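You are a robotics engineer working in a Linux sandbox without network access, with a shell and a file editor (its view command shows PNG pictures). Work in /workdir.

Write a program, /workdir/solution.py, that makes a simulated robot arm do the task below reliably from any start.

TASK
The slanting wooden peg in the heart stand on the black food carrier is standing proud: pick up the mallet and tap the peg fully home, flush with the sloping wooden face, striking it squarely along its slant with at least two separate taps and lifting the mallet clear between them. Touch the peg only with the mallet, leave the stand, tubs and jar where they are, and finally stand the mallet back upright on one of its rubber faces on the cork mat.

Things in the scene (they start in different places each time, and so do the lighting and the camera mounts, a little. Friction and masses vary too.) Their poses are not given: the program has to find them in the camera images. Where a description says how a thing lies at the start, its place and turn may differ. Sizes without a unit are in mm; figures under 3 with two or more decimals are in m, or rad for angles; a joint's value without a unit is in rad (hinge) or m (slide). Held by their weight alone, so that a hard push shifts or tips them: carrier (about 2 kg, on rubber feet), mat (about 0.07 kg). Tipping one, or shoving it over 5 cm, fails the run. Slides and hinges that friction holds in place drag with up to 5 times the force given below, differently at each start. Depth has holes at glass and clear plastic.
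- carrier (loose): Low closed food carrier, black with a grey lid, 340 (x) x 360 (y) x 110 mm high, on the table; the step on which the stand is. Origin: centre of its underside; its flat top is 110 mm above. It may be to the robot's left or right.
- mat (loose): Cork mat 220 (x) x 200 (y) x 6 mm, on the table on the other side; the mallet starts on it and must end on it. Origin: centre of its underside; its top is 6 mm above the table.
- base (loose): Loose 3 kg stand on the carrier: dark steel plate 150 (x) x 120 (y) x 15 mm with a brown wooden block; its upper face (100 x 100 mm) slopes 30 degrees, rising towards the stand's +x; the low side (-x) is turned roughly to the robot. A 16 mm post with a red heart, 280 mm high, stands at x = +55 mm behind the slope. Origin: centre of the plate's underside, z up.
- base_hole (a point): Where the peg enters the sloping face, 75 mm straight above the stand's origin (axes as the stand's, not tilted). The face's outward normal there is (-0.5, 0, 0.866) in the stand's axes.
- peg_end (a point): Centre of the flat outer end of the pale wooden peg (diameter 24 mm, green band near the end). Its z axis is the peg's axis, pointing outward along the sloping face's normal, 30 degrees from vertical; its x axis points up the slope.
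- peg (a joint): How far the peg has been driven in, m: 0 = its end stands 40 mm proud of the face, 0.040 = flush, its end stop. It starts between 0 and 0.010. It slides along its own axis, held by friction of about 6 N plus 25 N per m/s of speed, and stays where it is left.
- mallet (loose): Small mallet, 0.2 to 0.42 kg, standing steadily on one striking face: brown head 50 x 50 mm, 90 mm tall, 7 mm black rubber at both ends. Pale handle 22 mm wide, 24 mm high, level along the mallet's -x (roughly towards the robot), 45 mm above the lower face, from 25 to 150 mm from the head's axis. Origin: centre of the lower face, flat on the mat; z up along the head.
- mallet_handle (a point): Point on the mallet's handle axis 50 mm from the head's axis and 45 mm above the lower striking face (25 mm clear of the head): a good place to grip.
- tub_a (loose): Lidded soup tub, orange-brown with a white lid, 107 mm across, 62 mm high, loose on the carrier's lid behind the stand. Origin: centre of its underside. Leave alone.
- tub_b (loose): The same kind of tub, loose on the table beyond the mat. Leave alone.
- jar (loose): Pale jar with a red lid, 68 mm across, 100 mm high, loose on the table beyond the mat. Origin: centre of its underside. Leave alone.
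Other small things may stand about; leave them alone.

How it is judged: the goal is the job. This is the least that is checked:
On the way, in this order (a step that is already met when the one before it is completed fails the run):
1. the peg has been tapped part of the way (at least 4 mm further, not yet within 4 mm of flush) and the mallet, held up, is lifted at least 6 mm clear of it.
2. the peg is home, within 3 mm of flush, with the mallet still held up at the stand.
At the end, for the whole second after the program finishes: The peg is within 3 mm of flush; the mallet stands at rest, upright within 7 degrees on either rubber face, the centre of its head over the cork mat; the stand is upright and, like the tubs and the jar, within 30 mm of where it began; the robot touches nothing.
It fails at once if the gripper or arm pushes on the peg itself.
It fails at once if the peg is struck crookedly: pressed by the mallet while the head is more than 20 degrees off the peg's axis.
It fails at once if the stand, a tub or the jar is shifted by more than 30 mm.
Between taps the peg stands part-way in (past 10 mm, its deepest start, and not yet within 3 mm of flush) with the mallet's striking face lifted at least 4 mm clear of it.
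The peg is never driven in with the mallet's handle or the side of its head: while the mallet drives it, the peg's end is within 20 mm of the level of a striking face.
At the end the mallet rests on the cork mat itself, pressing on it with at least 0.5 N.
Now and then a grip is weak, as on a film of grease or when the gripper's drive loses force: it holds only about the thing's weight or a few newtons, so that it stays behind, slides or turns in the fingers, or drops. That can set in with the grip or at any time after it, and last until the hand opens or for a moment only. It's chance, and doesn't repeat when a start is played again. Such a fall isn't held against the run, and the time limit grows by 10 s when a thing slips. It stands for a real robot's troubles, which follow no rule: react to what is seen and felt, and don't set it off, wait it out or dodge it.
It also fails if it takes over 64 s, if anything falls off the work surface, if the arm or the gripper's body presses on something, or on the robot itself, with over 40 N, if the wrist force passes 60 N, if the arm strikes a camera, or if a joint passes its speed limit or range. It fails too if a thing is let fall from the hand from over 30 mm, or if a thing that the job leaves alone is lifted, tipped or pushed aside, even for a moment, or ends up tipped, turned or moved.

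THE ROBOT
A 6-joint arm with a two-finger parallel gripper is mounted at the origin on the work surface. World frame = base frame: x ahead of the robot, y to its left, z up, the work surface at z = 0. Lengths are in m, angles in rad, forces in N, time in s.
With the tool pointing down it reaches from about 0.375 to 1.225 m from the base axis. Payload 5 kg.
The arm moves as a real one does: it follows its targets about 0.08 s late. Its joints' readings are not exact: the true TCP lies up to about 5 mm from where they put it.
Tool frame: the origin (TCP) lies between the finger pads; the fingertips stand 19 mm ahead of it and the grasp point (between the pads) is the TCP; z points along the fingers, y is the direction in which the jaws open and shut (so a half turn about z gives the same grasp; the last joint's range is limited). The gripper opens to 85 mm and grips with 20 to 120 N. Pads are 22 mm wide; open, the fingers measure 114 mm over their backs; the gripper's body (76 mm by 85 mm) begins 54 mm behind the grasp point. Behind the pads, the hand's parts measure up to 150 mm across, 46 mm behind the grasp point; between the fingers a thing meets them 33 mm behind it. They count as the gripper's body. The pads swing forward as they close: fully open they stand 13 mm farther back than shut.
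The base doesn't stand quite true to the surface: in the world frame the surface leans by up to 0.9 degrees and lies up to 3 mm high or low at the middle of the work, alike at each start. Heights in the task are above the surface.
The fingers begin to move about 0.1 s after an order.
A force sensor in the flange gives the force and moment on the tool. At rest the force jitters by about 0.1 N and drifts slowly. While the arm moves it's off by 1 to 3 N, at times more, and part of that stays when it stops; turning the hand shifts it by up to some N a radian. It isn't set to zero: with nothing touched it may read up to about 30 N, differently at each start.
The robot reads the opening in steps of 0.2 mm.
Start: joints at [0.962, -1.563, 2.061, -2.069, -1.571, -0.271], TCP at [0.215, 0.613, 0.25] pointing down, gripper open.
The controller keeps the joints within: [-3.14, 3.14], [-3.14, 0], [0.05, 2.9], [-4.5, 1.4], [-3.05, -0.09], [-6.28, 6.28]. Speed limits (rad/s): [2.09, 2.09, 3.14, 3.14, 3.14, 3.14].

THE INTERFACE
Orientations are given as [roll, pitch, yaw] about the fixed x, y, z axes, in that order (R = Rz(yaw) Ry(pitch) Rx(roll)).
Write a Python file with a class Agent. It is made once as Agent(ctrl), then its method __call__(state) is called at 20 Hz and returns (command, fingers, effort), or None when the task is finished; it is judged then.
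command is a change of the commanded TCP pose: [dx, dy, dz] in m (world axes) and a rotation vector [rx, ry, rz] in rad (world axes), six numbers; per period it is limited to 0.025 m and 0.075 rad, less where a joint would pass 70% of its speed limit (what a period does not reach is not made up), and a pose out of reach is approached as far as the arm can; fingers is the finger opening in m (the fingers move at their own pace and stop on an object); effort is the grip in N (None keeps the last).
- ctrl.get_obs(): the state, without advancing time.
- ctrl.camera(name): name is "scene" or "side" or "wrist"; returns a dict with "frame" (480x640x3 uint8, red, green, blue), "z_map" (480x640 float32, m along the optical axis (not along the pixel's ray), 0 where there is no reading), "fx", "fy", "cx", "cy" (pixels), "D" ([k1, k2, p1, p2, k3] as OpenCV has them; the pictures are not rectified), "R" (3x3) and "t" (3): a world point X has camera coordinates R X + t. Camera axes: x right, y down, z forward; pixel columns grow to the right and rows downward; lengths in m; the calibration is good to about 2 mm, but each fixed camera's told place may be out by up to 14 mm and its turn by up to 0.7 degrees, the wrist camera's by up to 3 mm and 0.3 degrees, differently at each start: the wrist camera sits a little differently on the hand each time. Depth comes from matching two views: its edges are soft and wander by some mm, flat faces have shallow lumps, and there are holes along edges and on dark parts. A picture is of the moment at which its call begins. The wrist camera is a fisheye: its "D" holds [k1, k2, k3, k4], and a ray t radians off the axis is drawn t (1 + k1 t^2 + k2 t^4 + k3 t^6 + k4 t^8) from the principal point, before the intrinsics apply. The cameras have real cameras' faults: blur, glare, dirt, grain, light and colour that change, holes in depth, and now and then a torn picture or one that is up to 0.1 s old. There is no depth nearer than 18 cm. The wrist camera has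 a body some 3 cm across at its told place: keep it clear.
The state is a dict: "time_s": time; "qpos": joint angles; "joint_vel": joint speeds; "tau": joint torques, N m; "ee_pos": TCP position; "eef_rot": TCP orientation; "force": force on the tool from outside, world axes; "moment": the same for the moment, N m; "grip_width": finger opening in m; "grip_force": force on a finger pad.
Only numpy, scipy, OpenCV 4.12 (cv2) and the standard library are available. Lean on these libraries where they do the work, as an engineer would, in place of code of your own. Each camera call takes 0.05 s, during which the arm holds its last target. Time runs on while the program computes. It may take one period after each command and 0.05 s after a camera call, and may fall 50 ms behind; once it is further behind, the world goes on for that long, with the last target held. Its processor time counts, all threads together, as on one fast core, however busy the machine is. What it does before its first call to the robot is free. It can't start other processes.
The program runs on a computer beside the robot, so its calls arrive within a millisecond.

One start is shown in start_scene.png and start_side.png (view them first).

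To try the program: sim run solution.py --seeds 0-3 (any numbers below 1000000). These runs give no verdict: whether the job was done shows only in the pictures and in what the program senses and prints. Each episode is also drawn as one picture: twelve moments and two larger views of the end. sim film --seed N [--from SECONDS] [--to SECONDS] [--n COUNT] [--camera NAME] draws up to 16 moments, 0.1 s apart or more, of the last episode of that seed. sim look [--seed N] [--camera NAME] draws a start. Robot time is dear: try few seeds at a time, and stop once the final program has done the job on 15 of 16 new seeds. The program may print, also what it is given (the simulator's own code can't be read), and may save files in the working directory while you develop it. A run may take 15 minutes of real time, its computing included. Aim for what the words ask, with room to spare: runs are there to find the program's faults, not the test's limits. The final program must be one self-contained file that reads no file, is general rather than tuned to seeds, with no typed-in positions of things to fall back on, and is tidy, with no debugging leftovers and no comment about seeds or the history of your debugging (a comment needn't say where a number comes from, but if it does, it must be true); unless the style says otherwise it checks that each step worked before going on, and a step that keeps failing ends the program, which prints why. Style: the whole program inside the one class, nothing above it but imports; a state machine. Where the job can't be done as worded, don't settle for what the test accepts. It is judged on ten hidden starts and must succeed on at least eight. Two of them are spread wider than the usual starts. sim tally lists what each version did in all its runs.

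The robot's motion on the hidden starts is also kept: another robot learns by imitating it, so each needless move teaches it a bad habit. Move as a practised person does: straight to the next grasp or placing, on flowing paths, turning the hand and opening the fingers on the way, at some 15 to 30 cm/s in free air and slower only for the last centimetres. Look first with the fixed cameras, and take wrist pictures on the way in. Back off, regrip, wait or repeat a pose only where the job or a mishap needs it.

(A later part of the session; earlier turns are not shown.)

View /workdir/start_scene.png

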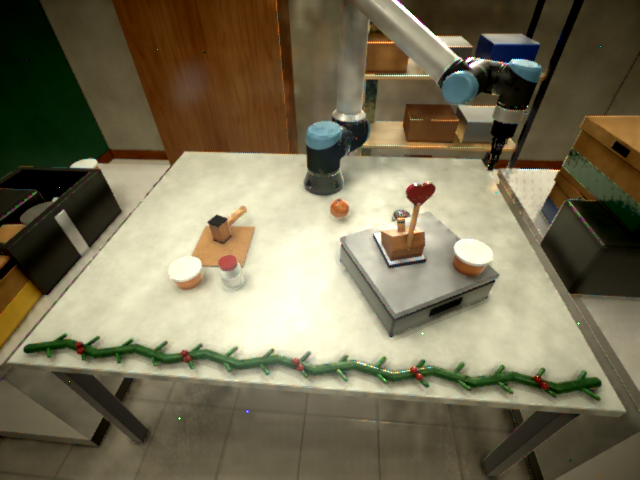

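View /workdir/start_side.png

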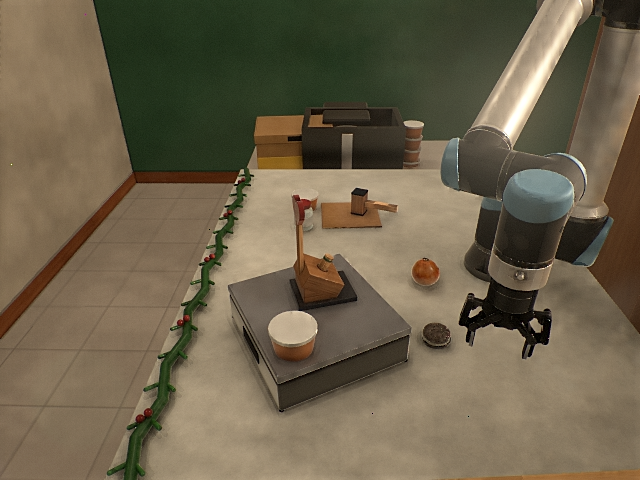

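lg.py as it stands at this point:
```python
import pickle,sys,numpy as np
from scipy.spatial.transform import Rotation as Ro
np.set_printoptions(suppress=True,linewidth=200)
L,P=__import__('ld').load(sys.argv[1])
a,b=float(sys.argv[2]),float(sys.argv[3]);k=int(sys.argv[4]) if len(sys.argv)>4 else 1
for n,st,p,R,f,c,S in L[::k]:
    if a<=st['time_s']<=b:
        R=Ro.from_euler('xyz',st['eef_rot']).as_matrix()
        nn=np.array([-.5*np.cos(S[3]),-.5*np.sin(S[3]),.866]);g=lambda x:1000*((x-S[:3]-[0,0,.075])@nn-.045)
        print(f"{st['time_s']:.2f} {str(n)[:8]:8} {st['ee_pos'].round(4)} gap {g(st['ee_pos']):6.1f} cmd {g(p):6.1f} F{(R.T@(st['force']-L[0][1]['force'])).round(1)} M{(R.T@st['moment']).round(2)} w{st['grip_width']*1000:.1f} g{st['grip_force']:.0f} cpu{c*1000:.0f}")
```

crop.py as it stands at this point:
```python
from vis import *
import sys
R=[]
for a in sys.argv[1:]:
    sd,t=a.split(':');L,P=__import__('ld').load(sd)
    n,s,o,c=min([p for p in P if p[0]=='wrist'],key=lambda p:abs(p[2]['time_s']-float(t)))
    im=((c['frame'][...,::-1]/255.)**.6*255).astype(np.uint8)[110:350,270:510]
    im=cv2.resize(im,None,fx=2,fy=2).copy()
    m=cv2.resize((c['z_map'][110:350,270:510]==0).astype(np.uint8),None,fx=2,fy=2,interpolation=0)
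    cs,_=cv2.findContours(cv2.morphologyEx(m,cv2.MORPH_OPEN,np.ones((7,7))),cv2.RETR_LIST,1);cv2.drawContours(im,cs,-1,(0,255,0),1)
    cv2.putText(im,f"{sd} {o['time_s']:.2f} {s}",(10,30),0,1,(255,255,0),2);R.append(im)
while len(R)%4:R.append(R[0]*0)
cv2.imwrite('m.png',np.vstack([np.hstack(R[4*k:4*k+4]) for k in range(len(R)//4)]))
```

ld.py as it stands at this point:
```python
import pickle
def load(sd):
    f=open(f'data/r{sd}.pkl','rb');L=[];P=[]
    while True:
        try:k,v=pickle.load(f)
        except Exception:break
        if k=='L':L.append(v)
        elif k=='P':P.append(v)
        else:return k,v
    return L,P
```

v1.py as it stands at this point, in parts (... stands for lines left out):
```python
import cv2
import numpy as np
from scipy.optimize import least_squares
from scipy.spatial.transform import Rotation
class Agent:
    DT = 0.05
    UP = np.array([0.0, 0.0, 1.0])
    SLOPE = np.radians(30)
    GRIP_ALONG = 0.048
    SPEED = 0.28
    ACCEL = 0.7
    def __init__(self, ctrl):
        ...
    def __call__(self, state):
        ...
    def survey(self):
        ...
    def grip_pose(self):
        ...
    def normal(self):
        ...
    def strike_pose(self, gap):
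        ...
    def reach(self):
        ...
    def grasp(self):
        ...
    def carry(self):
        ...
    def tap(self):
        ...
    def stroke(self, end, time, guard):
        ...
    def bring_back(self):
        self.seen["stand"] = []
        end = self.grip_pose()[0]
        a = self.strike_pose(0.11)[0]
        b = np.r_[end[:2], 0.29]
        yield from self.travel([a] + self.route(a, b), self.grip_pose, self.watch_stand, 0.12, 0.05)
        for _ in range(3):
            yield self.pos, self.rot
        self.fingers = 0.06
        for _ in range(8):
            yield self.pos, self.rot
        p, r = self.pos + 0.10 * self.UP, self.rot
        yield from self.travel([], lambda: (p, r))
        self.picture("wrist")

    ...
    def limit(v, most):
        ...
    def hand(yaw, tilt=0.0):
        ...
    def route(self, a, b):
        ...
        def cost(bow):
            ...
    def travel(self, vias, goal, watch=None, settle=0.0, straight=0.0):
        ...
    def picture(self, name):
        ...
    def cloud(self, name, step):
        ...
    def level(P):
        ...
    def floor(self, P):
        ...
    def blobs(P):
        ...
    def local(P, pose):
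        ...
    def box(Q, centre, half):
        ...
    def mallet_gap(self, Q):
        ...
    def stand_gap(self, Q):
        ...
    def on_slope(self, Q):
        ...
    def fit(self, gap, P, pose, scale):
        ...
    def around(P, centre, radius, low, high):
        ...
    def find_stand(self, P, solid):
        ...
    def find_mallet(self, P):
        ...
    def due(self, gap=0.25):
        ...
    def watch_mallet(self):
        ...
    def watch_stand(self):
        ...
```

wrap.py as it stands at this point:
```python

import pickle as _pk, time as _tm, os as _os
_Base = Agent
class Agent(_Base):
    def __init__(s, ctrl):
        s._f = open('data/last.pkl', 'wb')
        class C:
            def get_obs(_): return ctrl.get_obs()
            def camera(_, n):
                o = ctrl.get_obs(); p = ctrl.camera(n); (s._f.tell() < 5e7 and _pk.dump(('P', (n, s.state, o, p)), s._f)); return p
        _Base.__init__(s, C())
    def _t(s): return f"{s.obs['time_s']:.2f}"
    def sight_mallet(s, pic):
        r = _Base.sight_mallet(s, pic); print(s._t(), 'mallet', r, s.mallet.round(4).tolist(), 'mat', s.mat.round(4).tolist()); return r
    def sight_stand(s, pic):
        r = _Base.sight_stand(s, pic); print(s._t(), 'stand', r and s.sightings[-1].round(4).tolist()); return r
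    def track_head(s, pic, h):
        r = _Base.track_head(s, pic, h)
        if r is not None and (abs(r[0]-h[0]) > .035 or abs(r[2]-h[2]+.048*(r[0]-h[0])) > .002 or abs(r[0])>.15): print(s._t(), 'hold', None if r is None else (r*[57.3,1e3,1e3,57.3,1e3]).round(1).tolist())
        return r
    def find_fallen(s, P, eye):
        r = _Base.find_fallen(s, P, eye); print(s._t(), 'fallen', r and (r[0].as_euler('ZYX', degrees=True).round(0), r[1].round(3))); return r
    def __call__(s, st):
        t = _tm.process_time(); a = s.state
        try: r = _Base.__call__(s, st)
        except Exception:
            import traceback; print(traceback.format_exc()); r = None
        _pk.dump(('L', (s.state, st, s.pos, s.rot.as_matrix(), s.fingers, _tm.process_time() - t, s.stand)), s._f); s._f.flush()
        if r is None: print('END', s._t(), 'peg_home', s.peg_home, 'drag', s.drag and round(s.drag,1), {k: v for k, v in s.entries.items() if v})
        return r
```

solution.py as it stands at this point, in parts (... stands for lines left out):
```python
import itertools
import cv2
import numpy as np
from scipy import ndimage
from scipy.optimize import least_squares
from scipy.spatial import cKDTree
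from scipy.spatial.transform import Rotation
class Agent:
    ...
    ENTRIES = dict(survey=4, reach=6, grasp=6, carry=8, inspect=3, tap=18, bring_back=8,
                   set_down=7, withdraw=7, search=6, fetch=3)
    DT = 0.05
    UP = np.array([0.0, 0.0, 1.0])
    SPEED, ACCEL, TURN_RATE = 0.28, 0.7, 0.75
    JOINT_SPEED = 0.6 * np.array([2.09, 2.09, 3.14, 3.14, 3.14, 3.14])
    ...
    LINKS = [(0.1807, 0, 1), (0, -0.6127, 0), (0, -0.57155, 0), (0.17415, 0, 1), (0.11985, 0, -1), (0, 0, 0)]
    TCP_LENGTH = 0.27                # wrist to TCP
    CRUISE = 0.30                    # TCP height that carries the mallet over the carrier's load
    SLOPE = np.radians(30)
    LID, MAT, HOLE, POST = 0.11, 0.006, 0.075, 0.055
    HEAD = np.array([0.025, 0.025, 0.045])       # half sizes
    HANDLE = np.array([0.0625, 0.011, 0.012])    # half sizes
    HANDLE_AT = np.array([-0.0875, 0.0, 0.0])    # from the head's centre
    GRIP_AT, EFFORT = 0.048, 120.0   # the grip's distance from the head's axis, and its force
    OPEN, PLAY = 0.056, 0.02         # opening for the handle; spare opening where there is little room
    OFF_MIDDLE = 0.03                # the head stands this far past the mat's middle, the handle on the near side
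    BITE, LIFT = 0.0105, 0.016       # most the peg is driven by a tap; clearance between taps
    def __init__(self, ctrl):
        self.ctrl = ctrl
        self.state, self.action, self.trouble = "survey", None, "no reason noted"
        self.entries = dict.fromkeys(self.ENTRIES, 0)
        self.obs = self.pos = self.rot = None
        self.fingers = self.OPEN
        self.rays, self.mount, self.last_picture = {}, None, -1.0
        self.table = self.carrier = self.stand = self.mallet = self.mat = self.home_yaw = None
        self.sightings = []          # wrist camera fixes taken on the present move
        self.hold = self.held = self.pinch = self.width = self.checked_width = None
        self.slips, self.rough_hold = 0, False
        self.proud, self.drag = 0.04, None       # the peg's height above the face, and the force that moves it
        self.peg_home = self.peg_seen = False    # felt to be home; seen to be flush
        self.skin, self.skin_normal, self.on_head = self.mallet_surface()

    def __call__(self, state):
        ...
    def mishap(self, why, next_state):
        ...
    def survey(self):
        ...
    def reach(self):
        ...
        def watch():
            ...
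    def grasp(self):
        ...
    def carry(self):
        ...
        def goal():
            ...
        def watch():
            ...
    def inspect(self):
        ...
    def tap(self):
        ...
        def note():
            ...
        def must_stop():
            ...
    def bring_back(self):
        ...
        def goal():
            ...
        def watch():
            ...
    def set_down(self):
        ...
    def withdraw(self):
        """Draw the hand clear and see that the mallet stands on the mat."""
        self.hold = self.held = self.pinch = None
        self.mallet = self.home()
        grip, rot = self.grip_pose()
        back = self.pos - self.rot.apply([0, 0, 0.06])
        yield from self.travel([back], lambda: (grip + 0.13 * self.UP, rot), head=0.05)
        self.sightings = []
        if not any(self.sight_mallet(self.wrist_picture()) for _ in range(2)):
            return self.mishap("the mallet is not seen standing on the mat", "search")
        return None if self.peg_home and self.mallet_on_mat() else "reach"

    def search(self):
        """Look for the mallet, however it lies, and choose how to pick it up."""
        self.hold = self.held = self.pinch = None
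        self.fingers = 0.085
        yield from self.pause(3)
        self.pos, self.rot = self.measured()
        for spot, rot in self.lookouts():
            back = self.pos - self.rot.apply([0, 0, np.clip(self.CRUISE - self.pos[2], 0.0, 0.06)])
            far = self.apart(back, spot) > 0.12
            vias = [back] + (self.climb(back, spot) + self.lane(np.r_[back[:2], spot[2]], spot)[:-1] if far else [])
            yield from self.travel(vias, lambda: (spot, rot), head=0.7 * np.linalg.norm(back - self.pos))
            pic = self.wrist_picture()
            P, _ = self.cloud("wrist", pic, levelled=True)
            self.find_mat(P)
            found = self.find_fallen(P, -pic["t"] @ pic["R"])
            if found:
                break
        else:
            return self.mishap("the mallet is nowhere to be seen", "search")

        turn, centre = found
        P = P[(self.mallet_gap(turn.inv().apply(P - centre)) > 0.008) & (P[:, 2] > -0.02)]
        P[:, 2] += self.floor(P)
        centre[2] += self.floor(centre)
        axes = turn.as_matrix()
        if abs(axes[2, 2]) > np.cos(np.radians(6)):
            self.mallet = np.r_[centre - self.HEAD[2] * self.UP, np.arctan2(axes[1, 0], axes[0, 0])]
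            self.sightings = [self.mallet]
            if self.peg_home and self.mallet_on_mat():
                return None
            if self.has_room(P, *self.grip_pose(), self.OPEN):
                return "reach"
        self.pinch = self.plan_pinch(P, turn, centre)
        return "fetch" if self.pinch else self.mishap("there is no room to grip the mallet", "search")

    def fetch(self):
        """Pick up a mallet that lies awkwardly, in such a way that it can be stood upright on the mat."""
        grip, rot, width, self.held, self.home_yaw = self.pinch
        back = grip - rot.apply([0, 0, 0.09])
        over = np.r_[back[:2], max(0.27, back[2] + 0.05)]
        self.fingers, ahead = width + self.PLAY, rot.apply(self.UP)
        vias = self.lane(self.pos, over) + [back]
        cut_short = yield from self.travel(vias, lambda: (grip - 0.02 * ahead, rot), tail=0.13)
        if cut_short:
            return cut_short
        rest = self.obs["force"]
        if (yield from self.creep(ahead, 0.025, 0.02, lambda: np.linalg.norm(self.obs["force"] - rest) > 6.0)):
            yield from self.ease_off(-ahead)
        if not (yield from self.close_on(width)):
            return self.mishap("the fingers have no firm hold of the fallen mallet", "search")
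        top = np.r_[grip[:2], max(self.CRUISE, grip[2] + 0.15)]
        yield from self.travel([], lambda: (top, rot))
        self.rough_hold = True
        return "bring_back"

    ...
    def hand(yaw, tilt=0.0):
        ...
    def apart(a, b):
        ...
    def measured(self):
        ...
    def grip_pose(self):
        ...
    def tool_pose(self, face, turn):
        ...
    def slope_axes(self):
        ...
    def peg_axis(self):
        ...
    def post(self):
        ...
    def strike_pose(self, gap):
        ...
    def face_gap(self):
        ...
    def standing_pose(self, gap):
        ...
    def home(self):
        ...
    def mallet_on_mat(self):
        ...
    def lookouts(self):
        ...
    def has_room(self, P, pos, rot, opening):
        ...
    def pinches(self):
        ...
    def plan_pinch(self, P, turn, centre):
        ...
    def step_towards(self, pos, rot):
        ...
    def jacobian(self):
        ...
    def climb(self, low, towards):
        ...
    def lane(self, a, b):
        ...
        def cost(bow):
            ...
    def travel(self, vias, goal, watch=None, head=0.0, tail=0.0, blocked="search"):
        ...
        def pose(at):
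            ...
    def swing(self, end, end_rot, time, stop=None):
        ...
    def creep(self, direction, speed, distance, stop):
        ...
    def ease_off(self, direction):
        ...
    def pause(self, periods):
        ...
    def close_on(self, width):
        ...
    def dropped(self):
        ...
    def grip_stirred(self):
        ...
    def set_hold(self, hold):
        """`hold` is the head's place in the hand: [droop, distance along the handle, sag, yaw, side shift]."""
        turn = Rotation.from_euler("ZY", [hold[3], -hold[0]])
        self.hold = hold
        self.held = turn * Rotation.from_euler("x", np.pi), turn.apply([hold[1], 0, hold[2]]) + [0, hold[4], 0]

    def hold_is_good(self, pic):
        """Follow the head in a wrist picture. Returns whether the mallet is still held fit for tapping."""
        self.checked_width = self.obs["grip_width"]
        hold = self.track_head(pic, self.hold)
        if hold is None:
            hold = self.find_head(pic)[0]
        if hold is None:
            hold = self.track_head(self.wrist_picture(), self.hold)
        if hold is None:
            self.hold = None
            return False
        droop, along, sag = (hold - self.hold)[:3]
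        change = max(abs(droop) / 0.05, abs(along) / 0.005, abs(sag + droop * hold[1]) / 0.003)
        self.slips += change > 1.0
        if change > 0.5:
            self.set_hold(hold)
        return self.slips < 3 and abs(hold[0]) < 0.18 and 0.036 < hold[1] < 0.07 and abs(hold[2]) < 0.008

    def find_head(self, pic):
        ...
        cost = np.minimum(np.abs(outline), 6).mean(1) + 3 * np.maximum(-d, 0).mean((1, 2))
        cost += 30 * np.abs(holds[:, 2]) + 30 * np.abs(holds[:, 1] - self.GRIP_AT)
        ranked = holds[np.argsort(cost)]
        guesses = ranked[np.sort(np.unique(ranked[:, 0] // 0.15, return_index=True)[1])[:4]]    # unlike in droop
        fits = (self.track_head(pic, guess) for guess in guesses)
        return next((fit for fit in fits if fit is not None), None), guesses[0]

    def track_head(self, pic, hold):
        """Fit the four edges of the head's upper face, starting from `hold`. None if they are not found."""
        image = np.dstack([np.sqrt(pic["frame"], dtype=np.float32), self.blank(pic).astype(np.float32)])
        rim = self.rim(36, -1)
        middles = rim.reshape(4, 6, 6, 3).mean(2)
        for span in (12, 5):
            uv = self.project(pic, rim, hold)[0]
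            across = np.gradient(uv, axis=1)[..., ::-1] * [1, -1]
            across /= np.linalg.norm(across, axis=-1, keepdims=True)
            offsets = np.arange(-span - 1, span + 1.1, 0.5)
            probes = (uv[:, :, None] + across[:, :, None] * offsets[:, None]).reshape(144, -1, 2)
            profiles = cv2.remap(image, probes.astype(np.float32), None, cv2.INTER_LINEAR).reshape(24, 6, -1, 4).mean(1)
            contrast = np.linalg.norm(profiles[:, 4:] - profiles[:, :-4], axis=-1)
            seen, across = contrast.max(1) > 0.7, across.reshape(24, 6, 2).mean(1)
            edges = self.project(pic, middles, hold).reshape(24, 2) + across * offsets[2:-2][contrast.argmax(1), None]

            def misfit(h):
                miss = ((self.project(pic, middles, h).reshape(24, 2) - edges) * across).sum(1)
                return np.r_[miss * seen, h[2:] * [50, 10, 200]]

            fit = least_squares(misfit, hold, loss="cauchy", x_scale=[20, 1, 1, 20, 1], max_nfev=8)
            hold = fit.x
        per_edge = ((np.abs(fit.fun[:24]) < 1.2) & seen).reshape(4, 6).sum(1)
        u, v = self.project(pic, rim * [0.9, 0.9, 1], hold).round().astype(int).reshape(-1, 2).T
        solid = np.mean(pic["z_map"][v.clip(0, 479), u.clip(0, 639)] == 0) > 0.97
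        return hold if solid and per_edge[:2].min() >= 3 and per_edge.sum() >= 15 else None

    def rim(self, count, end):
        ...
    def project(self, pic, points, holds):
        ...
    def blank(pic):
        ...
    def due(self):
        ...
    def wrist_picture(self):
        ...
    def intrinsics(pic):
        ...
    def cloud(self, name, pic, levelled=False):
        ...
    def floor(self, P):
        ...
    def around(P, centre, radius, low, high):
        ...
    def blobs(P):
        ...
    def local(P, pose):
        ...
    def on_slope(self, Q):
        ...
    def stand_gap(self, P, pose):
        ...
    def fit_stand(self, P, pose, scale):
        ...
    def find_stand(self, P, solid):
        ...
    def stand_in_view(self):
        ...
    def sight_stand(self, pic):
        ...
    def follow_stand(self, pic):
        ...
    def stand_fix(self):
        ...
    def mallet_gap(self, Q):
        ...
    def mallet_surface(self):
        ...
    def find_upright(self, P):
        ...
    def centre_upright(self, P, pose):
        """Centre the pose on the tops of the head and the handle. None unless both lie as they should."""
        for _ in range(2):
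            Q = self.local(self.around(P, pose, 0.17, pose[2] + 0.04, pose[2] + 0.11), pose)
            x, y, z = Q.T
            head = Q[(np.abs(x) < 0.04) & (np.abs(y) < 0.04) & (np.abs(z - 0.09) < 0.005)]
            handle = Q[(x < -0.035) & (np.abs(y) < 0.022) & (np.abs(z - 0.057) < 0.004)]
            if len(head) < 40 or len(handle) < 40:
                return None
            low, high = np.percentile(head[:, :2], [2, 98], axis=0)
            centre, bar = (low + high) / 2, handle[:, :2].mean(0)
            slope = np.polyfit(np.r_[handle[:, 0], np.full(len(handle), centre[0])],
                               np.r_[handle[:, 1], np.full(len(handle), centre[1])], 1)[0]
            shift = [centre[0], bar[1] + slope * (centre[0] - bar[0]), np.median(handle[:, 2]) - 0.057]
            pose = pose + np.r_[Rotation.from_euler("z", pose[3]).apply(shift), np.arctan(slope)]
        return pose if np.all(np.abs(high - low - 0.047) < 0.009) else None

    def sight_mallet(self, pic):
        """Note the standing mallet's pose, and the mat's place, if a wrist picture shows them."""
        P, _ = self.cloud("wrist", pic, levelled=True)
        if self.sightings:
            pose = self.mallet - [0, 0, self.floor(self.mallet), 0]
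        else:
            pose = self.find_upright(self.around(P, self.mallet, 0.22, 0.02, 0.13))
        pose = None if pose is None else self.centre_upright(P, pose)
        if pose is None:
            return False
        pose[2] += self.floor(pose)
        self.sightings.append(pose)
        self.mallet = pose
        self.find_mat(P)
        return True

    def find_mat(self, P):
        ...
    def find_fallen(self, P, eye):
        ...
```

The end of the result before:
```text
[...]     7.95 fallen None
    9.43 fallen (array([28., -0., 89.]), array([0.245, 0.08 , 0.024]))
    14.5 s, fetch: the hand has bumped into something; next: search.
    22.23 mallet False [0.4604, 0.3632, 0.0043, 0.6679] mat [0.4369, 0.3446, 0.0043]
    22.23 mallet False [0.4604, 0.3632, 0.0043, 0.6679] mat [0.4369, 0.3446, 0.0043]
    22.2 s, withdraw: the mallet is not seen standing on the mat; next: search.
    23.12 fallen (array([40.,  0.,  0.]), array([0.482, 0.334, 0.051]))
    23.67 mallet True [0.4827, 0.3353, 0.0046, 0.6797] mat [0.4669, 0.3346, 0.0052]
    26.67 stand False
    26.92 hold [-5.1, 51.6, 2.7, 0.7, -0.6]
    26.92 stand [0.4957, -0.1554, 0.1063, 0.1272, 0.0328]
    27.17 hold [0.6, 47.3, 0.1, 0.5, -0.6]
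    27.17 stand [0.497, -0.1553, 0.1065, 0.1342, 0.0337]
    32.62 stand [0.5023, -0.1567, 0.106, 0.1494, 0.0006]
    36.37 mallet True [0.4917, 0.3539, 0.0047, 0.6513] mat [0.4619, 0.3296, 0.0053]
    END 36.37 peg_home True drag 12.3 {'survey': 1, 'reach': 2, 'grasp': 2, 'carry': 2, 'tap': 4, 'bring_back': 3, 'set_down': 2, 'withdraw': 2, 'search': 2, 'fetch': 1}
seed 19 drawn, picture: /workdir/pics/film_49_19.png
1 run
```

```bash
cd /workdir; python3 lg.py 19 12.9 15.2 2 | cut -c1-140;  sim film --seed 19 --from 12.5 --to 16 --n 12 --camera scene; python3 crop.py 19:26.67 19:26.92 19:27.17 19:22.23
```

View /workdir/m.png

View /workdir/pics/part_4_19.png

```text
12.93 fetch    [0.2654 0.0412 0.0457] gap  -62.2 cmd  -63.7 F[ 2.3  0.7 -0.6] M[ 0.07  1.29 -0.12] w70.1 g0 cpu0
13.03 fetch    [0.2646 0.0427 0.044 ] gap  -63.5 cmd  -65.0 F[ 2.1  1.1 -0.3] M[ 0.08  1.29 -0.12] w70.1 g0 cpu0
13.12 fetch    [0.2638 0.0443 0.0422] gap  -64.8 cmd  -66.2 F[2.4 1.  0.1] M[ 0.08  1.28 -0.11] w70.1 g0 cpu0
13.22 fetch    [0.263  0.0458 0.0404] gap  -66.0 cmd  -67.5 F[ 1.9  0.4 -0.7] M[ 0.08  1.28 -0.12] w70.1 g0 cpu0
13.32 fetch    [0.2622 0.0473 0.0387] gap  -67.2 cmd  -67.5 F[2.2 0.9 0.7] M[ 0.08  1.29 -0.12] w70.1 g0 cpu0
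13.43 fetch    [0.262  0.0477 0.0383] gap  -67.5 cmd  -67.5 F[ 2.   1.1 -0.6] M[ 0.08  1.29 -0.11] w64.2 g0 cpu0
13.53 fetch    [0.262  0.0477 0.0383] gap  -67.5 cmd  -67.5 F[-11.6   2.5 -21.3] M[-0.5  -2.65  0.07] w49.7 g26 cpu1
13.62 fetch    [0.2622 0.0474 0.0387] gap  -67.2 cmd  -66.0 F[-20.6   6.  -23. ] M[-1.55 -5.02  0.23] w47.9 g119 cpu0
13.72 fetch    [0.2621 0.0476 0.0397] gap  -66.2 cmd  -58.4 F[5.2 1.1 3.2] M[ 0.09  2.2  -0.15] w47.7 g123 cpu0
13.82 fetch    [0.2618 0.0478 0.0469] gap  -59.9 cmd  -44.8 F[6.1 1.3 3. ] M[ 0.09  2.19 -0.14] w47.7 g123 cpu0
13.93 fetch    [0.2618 0.0478 0.0613] gap  -47.5 cmd  -25.1 F[5.6 0.5 4.2] M[ 0.09  2.19 -0.15] w47.7 g123 cpu0
14.03 fetch    [0.2619 0.0478 0.0826] gap  -29.1 cmd   -0.9 F[5.8 1.8 3.4] M[ 0.08  2.19 -0.15] w47.7 g123 cpu0
14.12 fetch    [0.262  0.0477 0.1095] gap   -5.8 cmd   23.3 F[3.7 1.7 2.9] M[ 0.1   2.04 -0.14] w47.7 g123 cpu0
14.22 fetch    [0.2629 0.0468 0.1346] gap   15.6 cmd  -11.3 F[  0.8   0.3 -13.2] M[ 0.33  2.71 -0.18] w47.6 g127 cpu1
14.32 fetch    [0.2632 0.0464 0.1127] gap   -3.6 cmd  -11.3 F[10.2  1.2  6.7] M[ 0.08  3.15 -0.15] w47.6 g127 cpu1
14.43 fetch    [0.2615 0.0482 0.1032] gap  -11.1 cmd  -11.3 F[4.9 1.4 2.7] M[ 0.08  2.1  -0.14] w47.6 g127 cpu0
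14.53 bring_ba [0.2618 0.0479 0.1031] gap  -11.2 cmd   -6.8 F[4.8 1.3 2.3] M[ 0.08  2.12 -0.14] w47.6 g127 cpu0
14.62 bring_ba [0.2618 0.0479 0.1072] gap   -7.7 cmd    3.8 F[5.  1.3 3.5] M[ 0.09  2.18 -0.15] w47.6 g127 cpu1
14.72 bring_ba [0.2618 0.0479 0.118 ] gap    1.6 cmd   20.4 F[5.  1.7 4. ] M[ 0.09  2.19 -0.15] w47.6 g127 cpu1
14.82 bring_ba [0.2619 0.0477 0.1357] gap   16.9 cmd   41.5 F[ 7.  -4.2  4.3] M[ 2.11  3.53 -0.03] w47.6 g127 cpu1
14.93 bring_ba [0.2626 0.0475 0.1592] gap   37.0 cmd   60.8 F[15.9  3.8  1.7] M[-0.7   6.18 -0.57] w47.6 g127 cpu0
15.03 bring_ba [0.2644 0.0501 0.1832] gap   56.7 cmd   77.0 F[11.5  4.6  5.4] M[-1.02  5.18 -0.41] w47.6 g125 cpu0
15.12 bring_ba [0.2685 0.0578 0.2057] gap   73.6 cmd   89.8 F[ 3.7 -0.5  1.7] M[-0.04  1.72 -0.12] w47.6 g125 cpu0
picture: /workdir/pics/part_4_19.png
```

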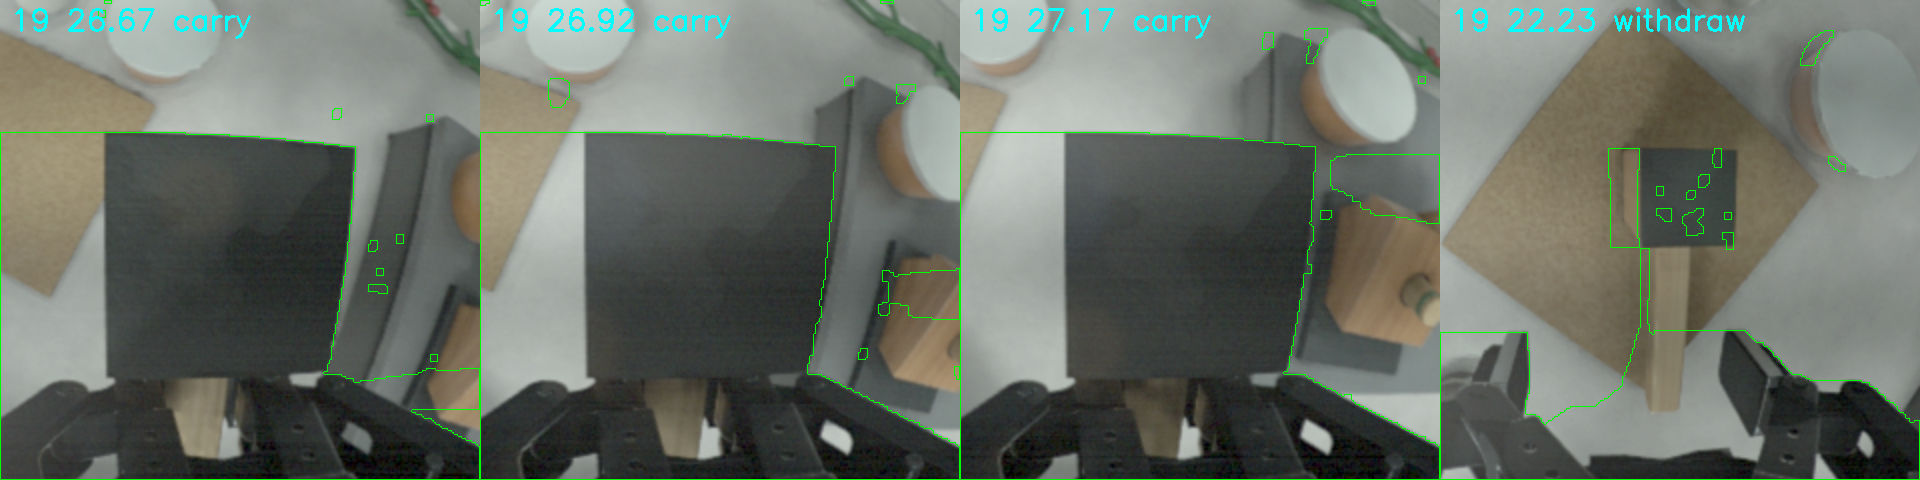

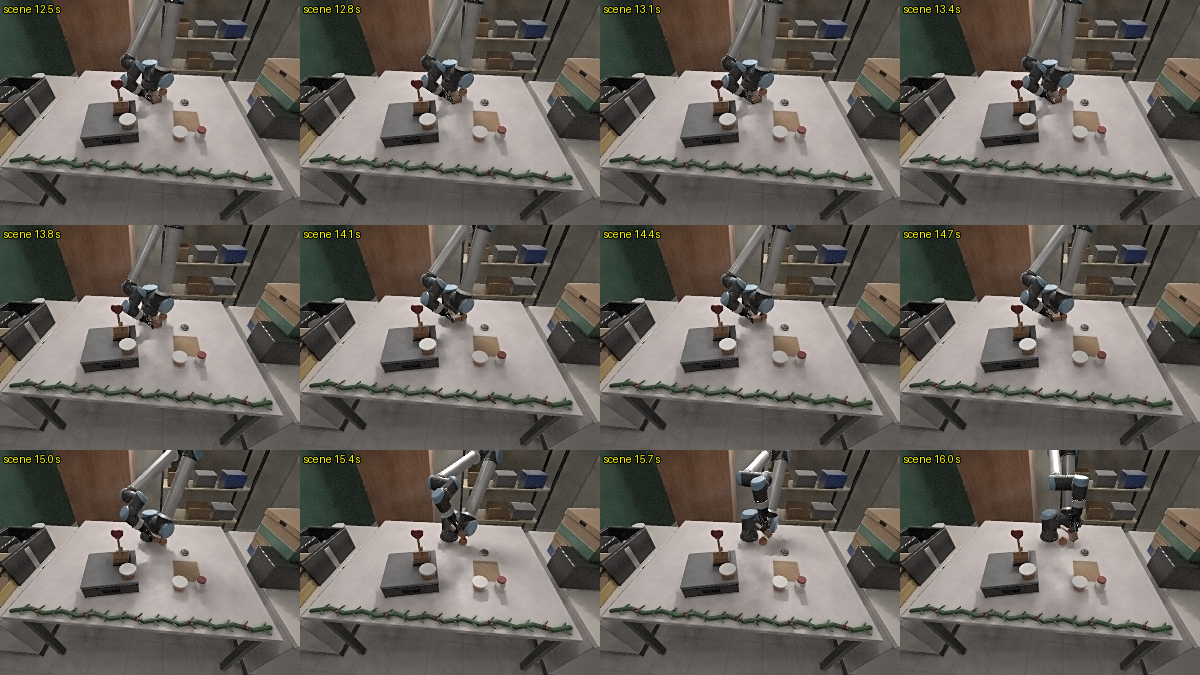

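```bash
cd /workdir; python3 - <<'E'
s=open('solution.py').read()
def rep(a,b):
    global s
    assert s.count(a)==1,(s.count(a),a)
    s=s.replace(a,b)
rep('''        top = np.r_[grip[:2], max(self.CRUISE, grip[2] + 0.15)]
        yield from self.travel([], lambda: (top, rot))
        self.rough_hold = True
        return "bring_back"
''','''        outward = np.clip(0.36 / np.hypot(*grip[:2]), 1.0, 1.4)      # away from the robot's shoulder
        top = np.r_[grip[:2] * outward, max(self.CRUISE, grip[2] + 0.15)]
        self.rough_hold = True
        return (yield from self.travel([grip + 0.03 * self.UP], lambda: (top, rot), blocked="bring_back")) or "bring_back"
''')
rep('''        hold = self.track_head(pic, self.hold)
        if hold is None:
            hold = self.find_head(pic)[0]
        if hold is None:
            hold = self.track_head(self.wrist_picture(), self.hold)
        if hold is None:
            self.hold = None
            return False
        droop, along, sag = (hold - self.hold)[:3]
''','''        attempts = (lambda: self.track_head(pic, self.hold, span=3), lambda: self.track_head(pic, self.hold),
                    lambda: self.find_head(pic)[0], lambda: self.track_head(self.wrist_picture(), self.hold))
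        hold = self.hold = next((fit for fit in (attempt() for attempt in attempts) if fit is not None), None)
        if hold is None:
            return False
        droop, along, sag = (hold - self.planned_hold)[:3]
''')
rep("        self.hold = hold\n","        self.hold = self.planned_hold = hold\n")
rep("        self.hold = self.held = self.pinch = self.width = self.checked_width = None\n",
"""        self.hold = self.planned_hold = None     # the head's place in the hand: as last seen; as the moves assume
        self.held = self.pinch = self.width = self.checked_width = None
""")
rep('''    def track_head(self, pic, hold):
        """Fit the four edges of the head's upper face, starting from `hold`. None if they are not found."""''','''    def track_head(self, pic, hold, span=12):
        """Fit the four edges of the head's upper face, up to `span` pixels from `hold`'s. None if not found."""''')
rep("for span in (12, 5):","for within in (span, min(span, 5)):")
rep("np.arange(-span - 1, span + 1.1, 0.5)","np.arange(-within - 1, within + 1.1, 0.5)")
rep('''        if self.sightings:
            pose = self.mallet - [0, 0, self.floor(self.mallet), 0]
        else:
            pose = self.find_upright(self.around(P, self.mallet, 0.22, 0.02, 0.13))
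        pose = None if pose is None else self.centre_upright(P, pose)
''','''        pose = None if self.sightings else self.find_upright(self.around(P, self.mallet, 0.22, 0.02, 0.13))
        pose = self.centre_upright(P, self.mallet - [0, 0, self.floor(self.mallet), 0] if pose is None else pose)
''')
rep('''        for _ in range(2):
            Q = self.local(self.around(P, pose, 0.17''','''        for _ in range(3):
            Q = self.local(self.around(P, pose, 0.17''')
rep('''            self.find_mat(P)
            found''','''            if self.apart(spot, self.mat) < 0.2:
                self.find_mat(P)
            found''')
rep("lambda: (grip + 0.13 * self.UP, rot), head=0.05)","lambda: (grip + rot.apply([-0.02, 0, -0.13]), rot), head=0.05)")
open('solution.py','w').write(s)
s=open('wrap.py').read()
s=s.replace("def track_head(s, pic, h):","def track_head(s, pic, h, span=12):").replace("_Base.track_head(s, pic, h)","_Base.track_head(s, pic, h, span)")
open('wrap.py','w').write(s)
E
cat > t9.py <<'E'
import ld,time,sys,glob,numpy as np
from solution import *
np.set_printoptions(suppress=True,precision=1)
N=0
for sd in range(21):
    L,P=ld.load(sd);a=Agent(None)
    M=[(c['R']@Rotation.from_euler('xyz',ob['eef_rot']).as_matrix(),c['R']@ob['ee_pos']+c['t']) for n,s,ob,c in P if n=='wrist']
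    a.mount=np.median([m[0] for m in M],0),np.median([m[1] for m in M],0);held=False
    for n,s,ob,c in P:
        if n!='wrist':continue
        if ob['grip_width']>.03: held=False;continue
        if not held or a.hold is None: a.set_hold(np.array([0,.048,0,0,0]));held=True
        a.obs=ob;a.wrist_picture=lambda:c;a.slips=0;g=a.hold_is_good(c);N+=1
        if a.slips or not g: print(sd,round(ob['time_s'],2),s,g,a.hold is not None and a.hold*[57.3,1e3,1e3,57.3,1e3])
print(N)
E
OMP_NUM_THREADS=1 python3 t9.py; sed -n 1,345p solution.py
```

```text
9 11.1 bring_back True [ 0.9 44.5  4.4 -0.9  1.9]
10 5.5 carry True [ 4.5 48.3  3.3 -0.3 -0.9]
10 8.05 carry True [ 6.5 45.1  5.9 -0.3 -1. ]
10 29.36 carry True [ 3.2 47.9  1.3 -0.3 -0.9]
12 5.4 carry False [15.4 46.6 10.6  0.2  0.5]
12 5.45 carry False [15.1 46.8 10.9  0.3  0.5]
12 5.65 carry False [15.4 46.6 10.6  0.4  0.4]
12 7.05 carry False [13.7 47.  11.1 -0.   0.7]
12 7.1 carry False [13.9 46.9 11.  -0.   0.7]
12 7.85 bring_back False [15.5 46.5 10.1  0.2  0.4]
12 9.9 bring_back False [16.3 46.1  9.7  0.1  0.6]
13 8.25 tap False [ 4.2 36.5 11.4  0.2  1.6]
13 10.7 bring_back False [ 4.7 36.1 11.8  0.3  1.7]
14 4.35 carry True [ 0.4 47.6  4.2 -0.6  1.8]
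15 5.55 carry False [-0.2 47.9 31.   1.9 -1.7]
15 5.7 bring_back False [55.2 46.9  4.8  0.6 -0.9]
15 5.95 bring_back False False
15 6.0 bring_back False False
16 4.8 carry False [56.7 51.1 13.3 -0.2  0.8]
16 6.6 bring_back False [57.1 50.  12.3  0.1  0.3]
17 10.35 bring_back False False
17 10.4 bring_back False False
19 6.25 carry True [ 0.4 46.3  4.5  1.4 -0.8]
20 9.85 bring_back True [ 1.5 44.8  1.  -0.9  2. ]
20 10.2 bring_back False False
306
import itertools

import cv2
import numpy as np
from scipy import ndimage
from scipy.optimize import least_squares
from scipy.spatial import cKDTree
from scipy.spatial.transform import Rotation


class Agent:
    """Taps the slanting peg home with the mallet and stands the mallet back on the mat.

    Each state is a generator: it yields one TCP target per period and returns the next state's name.

        survey > reach > grasp > carry > tap (repeated) > bring_back > set_down > withdraw

    After a mishap: inspect (look at the stand again), search (find a lost mallet) and fetch (pick up
    one that has fallen over). A mallet that has turned in the fingers is set down and gripped anew.

    Upright things have poses [x, y, z, yaw], with the origin in the middle of their underside.
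    """

    ENTRIES = dict(survey=4, reach=6, grasp=6, carry=8, inspect=3, tap=18, bring_back=8,
                   set_down=7, withdraw=7, search=6, fetch=3)

    DT = 0.05
    UP = np.array([0.0, 0.0, 1.0])
    SPEED, ACCEL, TURN_RATE = 0.28, 0.7, 0.75
    JOINT_SPEED = 0.6 * np.array([2.09, 2.09, 3.14, 3.14, 3.14, 3.14])
    # The arm's Denavit-Hartenberg table up to the wrist, a UR10e's: d, a, twist in quarter turns.
    LINKS = [(0.1807, 0, 1), (0, -0.6127, 0), (0, -0.57155, 0), (0.17415, 0, 1), (0.11985, 0, -1), (0, 0, 0)]
    TCP_LENGTH = 0.27                # wrist to TCP
    CRUISE = 0.30                    # TCP height that carries the mallet over the carrier's load

    SLOPE = np.radians(30)
    LID, MAT, HOLE, POST = 0.11, 0.006, 0.075, 0.055
    HEAD = np.array([0.025, 0.025, 0.045])       # half sizes
    HANDLE = np.array([0.0625, 0.011, 0.012])    # half sizes
    HANDLE_AT = np.array([-0.0875, 0.0, 0.0])    # from the head's centre

    GRIP_AT, EFFORT = 0.048, 120.0   # the grip's distance from the head's axis, and its force
    OPEN, PLAY = 0.056, 0.02         # opening for the handle; spare opening where there is little room
    OFF_MIDDLE = 0.03                # the head stands this far past the mat's middle, the handle on the near side
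    BITE, LIFT = 0.0105, 0.016       # most the peg is driven by a tap; clearance between taps

    def __init__(self, ctrl):
        self.ctrl = ctrl
        self.state, self.action, self.trouble = "survey", None, "no reason noted"
        self.entries = dict.fromkeys(self.ENTRIES, 0)
        self.obs = self.pos = self.rot = None
        self.fingers = self.OPEN
        self.rays, self.mount, self.last_picture = {}, None, -1.0
        self.table = self.carrier = self.stand = self.mallet = self.mat = self.home_yaw = None
        self.sightings = []          # wrist camera fixes taken on the present move
        self.hold = self.planned_hold = None     # the head's place in the hand: as last seen; as the moves assume
        self.held = self.pinch = self.width = self.checked_width = None
        self.slips, self.rough_hold = 0, False
        self.proud, self.drag = 0.04, None       # the peg's height above the face, and the force that moves it
        self.peg_home = self.peg_seen = False    # felt to be home; seen to be flush
        self.skin, self.skin_normal, self.on_head = self.mallet_surface()

    def __call__(self, state):
        self.obs = state
        if self.pos is None:
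            self.pos, self.rot = self.measured()
        while self.state:
            if self.action is None:
                self.entries[self.state] += 1
                if self.entries[self.state] > self.ENTRIES[self.state]:
                    print(f"Giving up: '{self.state}' keeps failing ({self.trouble}).")
                    return None
                self.action = getattr(self, self.state)()
            try:
                return self.step_towards(*next(self.action)), self.fingers, self.EFFORT
            except StopIteration as end:
                self.state, self.action = end.value, None
        return None

    def mishap(self, why, next_state):
        self.trouble = why
        print(f"{self.obs['time_s']:.1f} s, {self.state}: {why}; next: {next_state}.")
        return next_state

    # ------------------------------------------------------------------ states

    def survey(self):
        """Find the stand and the mallet roughly, with the fixed cameras."""
        for name in ("scene", "side"):
            P, solid = self.cloud(name, self.ctrl.camera(name), levelled=True)
            if self.stand is None:
                self.stand = self.find_stand(P, solid)
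                self.carrier = max(self.blobs(P[np.abs(P[:, 2] - self.LID) < 0.006]), key=len, default=None)
            if self.mallet is None:
                self.mallet = self.find_upright(P)
            if self.stand is not None and self.mallet is not None:
                break
        else:
            yield from self.pause(2)
            return self.mishap("the stand or the mallet is not in sight", "survey")
        pic = self.ctrl.camera("wrist")
        self.cloud("wrist", pic)
        self.mount = pic["R"] @ self.rot.as_matrix(), pic["R"] @ self.pos + pic["t"]
        self.mat, self.home_yaw = self.mallet[:3].copy(), self.mallet[3]
        self.sightings = []
        return "reach"

    def reach(self):
        """Go to the handle, fixing the mallet's pose with the wrist camera on the way down."""
        self.fingers = self.OPEN
        grip, rot = self.grip_pose()
        vias = [grip + 0.06 * self.UP]
        if self.apart(self.pos, grip) > 0.06:
            over = grip + rot.apply([-0.02, 0, 0])
            over[2] = max(0.25, grip[2] + 0.13)
            vias = self.lane(self.pos, over) + vias

        def watch():
            height = self.obs["ee_pos"][2] - self.mallet[2]
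            if height < 0.14 and not self.sightings:
                return self.mishap("the wrist camera does not find the mallet", "search")
            if height > 0.16 and len(self.sightings) < 2 and self.apart(self.obs["ee_pos"], grip) < 0.11 and self.due():
                self.sight_mallet(self.wrist_picture())

        return (yield from self.travel(vias, self.grip_pose, watch, tail=0.09)) or "grasp"

    def grasp(self):
        if not (yield from self.close_on(2 * self.HANDLE[1])):
            return self.mishap("the fingers have no firm hold of the handle", "search")
        self.set_hold(np.array([0.0, self.GRIP_AT, 0.0, 0.0, 0.0]))
        self.slips, self.rough_hold, self.sightings = 0, False, []
        return "bring_back" if self.peg_home else "carry"

    def carry(self):
        """Bring the mallet square in front of the peg, fixing the stand's pose on the way."""
        def goal():
            return self.strike_pose(self.proud + self.LIFT)

        start, over = self.pos, self.strike_pose(0.115)[0]
        rise = self.climb(start, over)
        checks = [lambda: self.obs["ee_pos"][2] > start[2] + 0.025] if rise else []
        checks.append(lambda: np.linalg.norm(self.pos - goal()[0]) < 0.065)

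        def watch():
            look = len(self.sightings) < 2 and self.stand_in_view() and self.due()
            check = checks and checks[0]() and checks.pop(0)
            if self.dropped():
                return self.mishap("the mallet is gone from the fingers", "search")
            if look or check or self.grip_stirred():
                pic = self.wrist_picture()
                if not self.hold_is_good(pic):
                    return self.mishap("the mallet has turned in the fingers", "bring_back")
                if look and self.sight_stand(pic):
                    self.stand, self.proud = self.stand_fix()
            if not self.sightings and np.linalg.norm(self.pos - over) < 0.04:
                return self.mishap("the wrist camera has not seen the peg", "inspect")

        vias = rise + self.lane(rise[-1] if rise else start, over)
        cut_short = yield from self.travel(vias, goal, watch, head=0.07 if rise else 0.0, tail=0.03)
        if cut_short:
            return cut_short
        pic = self.wrist_picture()
        if not self.hold_is_good(pic):
            return self.mishap("the mallet has turned in the fingers", "bring_back")
        self.follow_stand(pic)
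        return "tap"

    def inspect(self):
        """Move aside so that the mallet's head does not hide the peg, and look."""
        rot = self.hand(self.stand[3])
        spots = [np.r_[self.stand[:2], self.CRUISE + 0.01] + rot.apply([-0.13, y, 0]) for y in (-0.2, 0.2)]
        spots.sort(key=lambda p: -np.hypot(p[0], p[1]))
        yield from self.travel([], lambda: (spots[(self.entries["inspect"] - 1) % 2], rot))
        self.sightings = []
        if not self.sight_stand(self.wrist_picture()):
            return self.mishap("the peg is still not seen", "inspect")
        self.stand, self.proud = self.stand_fix()
        return "carry"

    def tap(self):
        """One tap along the peg's axis and a lift clear of it. The last tap goes on until it feels the stop."""
        taps_left = max(1, int(np.ceil(self.proud / self.BITE)))
        aim = self.proud * (taps_left - 1) / taps_left - (0.0015 if taps_left > 1 else 0.0)
        axis, rest = self.peg_axis(), self.obs["force"]
        hard = 40.0 if self.drag is None else min(42.0, self.drag + 5.0)
        gaps, forces = [], []

        def note():
            gaps.append(self.face_gap())
            forces.append((self.obs["force"] - rest) @ axis)

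        def must_stop():
            note()
            early = forces[-1] > 5.0 and gaps[-1] > self.proud + 0.005
            return early or forces[-1] > hard + (6.0 if gaps[-1] > 0.004 else 0.0) or self.dropped()

        stopped = yield from self.swing(*self.strike_pose(aim), 0.35, must_stop)
        if taps_left == 1 and not stopped:
            stopped = yield from self.creep(-axis, 0.014, 0.006, must_stop)
        if stopped:
            aim = gaps[-1]
            yield from self.ease_off(axis)
        if taps_left == 1 and aim < 0.003 and max(forces) > 5.0 and not self.dropped():
            self.proud, self.peg_home, self.peg_seen = 0.0, True, False
            return "bring_back"

        yield from self.swing(*self.strike_pose(min(aim, self.proud) + self.LIFT + 0.002), 0.3, note)
        if self.dropped():
            return self.mishap("the mallet is gone from the fingers", "search")
        pic, slips = self.wrist_picture(), self.slips
        if not self.hold_is_good(pic):
            return self.mishap("the mallet has turned in the fingers", "bring_back")
        if max(forces) < 5.0:
            return self.mishap("the tap met too little resistance", "bring_back")
        if self.slips > slips:       # the peg is somewhere between where it was and where this tap aimed
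            self.proud = (self.proud + min(gaps)) / 2
            yield from self.swing(*self.strike_pose(self.proud + self.LIFT + 0.003), 0.25)
        else:
            self.proud = min(gaps) + self.follow_stand(pic)
            self.drag = self.drag + 3.0 if stopped and self.drag else max(forces)
        return "tap"

    def bring_back(self):
        """Carry the mallet to just above the mat; on leaving the stand, see that the peg is flush."""
        self.sightings = []
        vias, start = [], self.pos
        if self.apart(start, self.stand) < 0.14 and start[2] < self.CRUISE:
            vias = [start + self.peg_axis() * (self.CRUISE - start[2]) / self.peg_axis()[2]]
        if self.hold is None and self.pinch is None:
            yield from self.travel([], lambda: (vias[0] if vias else self.pos, self.rot))
            vias, start = [], self.pos
            if not self.dropped():
                fine, rough = self.find_head(self.wrist_picture())
                self.set_hold(rough if fine is None else fine)
                self.rough_hold = fine is None

        def goal():
            return self.standing_pose(0.015 if self.rough_hold else 0.003)

        end = goal()[0]
        if self.apart(start, end) > 0.12:
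            vias = vias or self.climb(start, end)
            down = self.climb(end, start)[::-1]
            vias += self.lane(vias[-1] if vias else start, down[0]) + down[1:]
        else:
            vias = [np.r_[p[:2], max(start[2], end[2] + 0.06)] for p in (start, end)]
        checks = [lambda: np.linalg.norm(self.pos - end) < 0.08]

        def watch():
            if self.dropped():
                return self.mishap("the mallet is gone from the fingers", "search")
            if self.rough_hold:
                return None
            look = self.peg_home and not self.peg_seen and self.stand_in_view() and self.due()
            check = checks and checks[0]() and checks.pop(0)
            if look or check or self.grip_stirred():
                pic = self.wrist_picture()
                good = self.hold_is_good(pic)
                if self.hold is None:
                    return self.mishap("the mallet has swung in the fingers", "bring_back")
                if look and self.sight_stand(pic):
                    self.peg_seen = self.sightings[-1][4] < 0.0028
                    if not self.peg_seen and len(self.sightings) > 1:
                        (self.stand, self.proud), self.peg_home = self.stand_fix(), False
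                        return self.mishap("the peg still stands proud", "carry" if good else "bring_back")

        cut_short = yield from self.travel(vias, goal, watch, head=0.05, tail=0.08, blocked="set_down")
        return cut_short or "set_down"

    def set_down(self):
        """Lower the mallet until the mat takes its weight, and let go."""
        rest = self.obs["force"][2]
        depth = np.clip(self.pos[2] - self.standing_pose(-0.006)[0][2], 0.0, 0.05)
        if (yield from self.creep(-self.UP, 0.012, depth, lambda: self.obs["force"][2] - rest > 3.0)):
            yield from self.ease_off(self.UP)
        self.fingers = max(self.OPEN, self.width + self.PLAY)
        for _ in range(20):
            if self.obs["grip_width"] > self.width + 0.013:
                return "withdraw"
            yield self.pos, self.rot
        return self.mishap("the fingers do not open", "set_down")

    def withdraw(self):
        """Draw the hand clear and see that the mallet stands on the mat."""
        self.hold = self.held = self.pinch = None
        self.mallet = self.home()
        grip, rot = self.grip_pose()
        back = self.pos - self.rot.apply([0, 0, 0.06])
        yield from self.travel([back], lambda: (grip + rot.apply([-0.02, 0, -0.13]), rot), head=0.05)
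        self.sightings = []
        if not any(self.sight_mallet(self.wrist_picture()) for _ in range(2)):
            return self.mishap("the mallet is not seen standing on the mat", "search")
        return None if self.peg_home and self.mallet_on_mat() else "reach"

    def search(self):
        """Look for the mallet, however it lies, and choose how to pick it up."""
        self.hold = self.held = self.pinch = None
        self.fingers = 0.085
        yield from self.pause(3)
        self.pos, self.rot = self.measured()
        for spot, rot in self.lookouts():
            back = self.pos - self.rot.apply([0, 0, np.clip(self.CRUISE - self.pos[2], 0.0, 0.06)])
            far = self.apart(back, spot) > 0.12
            vias = [back] + (self.climb(back, spot) + self.lane(np.r_[back[:2], spot[2]], spot)[:-1] if far else [])
            yield from self.travel(vias, lambda: (spot, rot), head=0.7 * np.linalg.norm(back - self.pos))
            pic = self.wrist_picture()
            P, _ = self.cloud("wrist", pic, levelled=True)
            if self.apart(spot, self.mat) < 0.2:
                self.find_mat(P)
            found = self.find_fallen(P, -pic["t"] @ pic["R"])
            if found:
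                break
        else:
            return self.mishap("the mallet is nowhere to be seen", "search")

        turn, centre = found
        P = P[(self.mallet_gap(turn.inv().apply(P - centre)) > 0.008) & (P[:, 2] > -0.02)]
        P[:, 2] += self.floor(P)
        centre[2] += self.floor(centre)
        axes = turn.as_matrix()
        if abs(axes[2, 2]) > np.cos(np.radians(6)):
            self.mallet = np.r_[centre - self.HEAD[2] * self.UP, np.arctan2(axes[1, 0], axes[0, 0])]
            self.sightings = [self.mallet]
            if self.peg_home and self.mallet_on_mat():
                return None
            if self.has_room(P, *self.grip_pose(), self.OPEN):
                return "reach"
        self.pinch = self.plan_pinch(P, turn, centre)
        return "fetch" if self.pinch else self.mishap("there is no room to grip the mallet", "search")

    def fetch(self):
        """Pick up a mallet that lies awkwardly, in such a way that it can be stood upright on the mat."""
        grip, rot, width, self.held, self.home_yaw = self.pinch
        back = grip - rot.apply([0, 0, 0.09])
        over = np.r_[back[:2], max(0.27, back[2] + 0.05)]
        self.fingers, ahead = width + self.PLAY, rot.apply(self.UP)
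        vias = self.lane(self.pos, over) + [back]
        cut_short = yield from self.travel(vias, lambda: (grip - 0.02 * ahead, rot), tail=0.13)
        if cut_short:
            return cut_short
        rest = self.obs["force"]
        if (yield from self.creep(ahead, 0.025, 0.02, lambda: np.linalg.norm(self.obs["force"] - rest) > 6.0)):
            yield from self.ease_off(-ahead)
        if not (yield from self.close_on(width)):
            return self.mishap("the fingers have no firm hold of the fallen mallet", "search")
```

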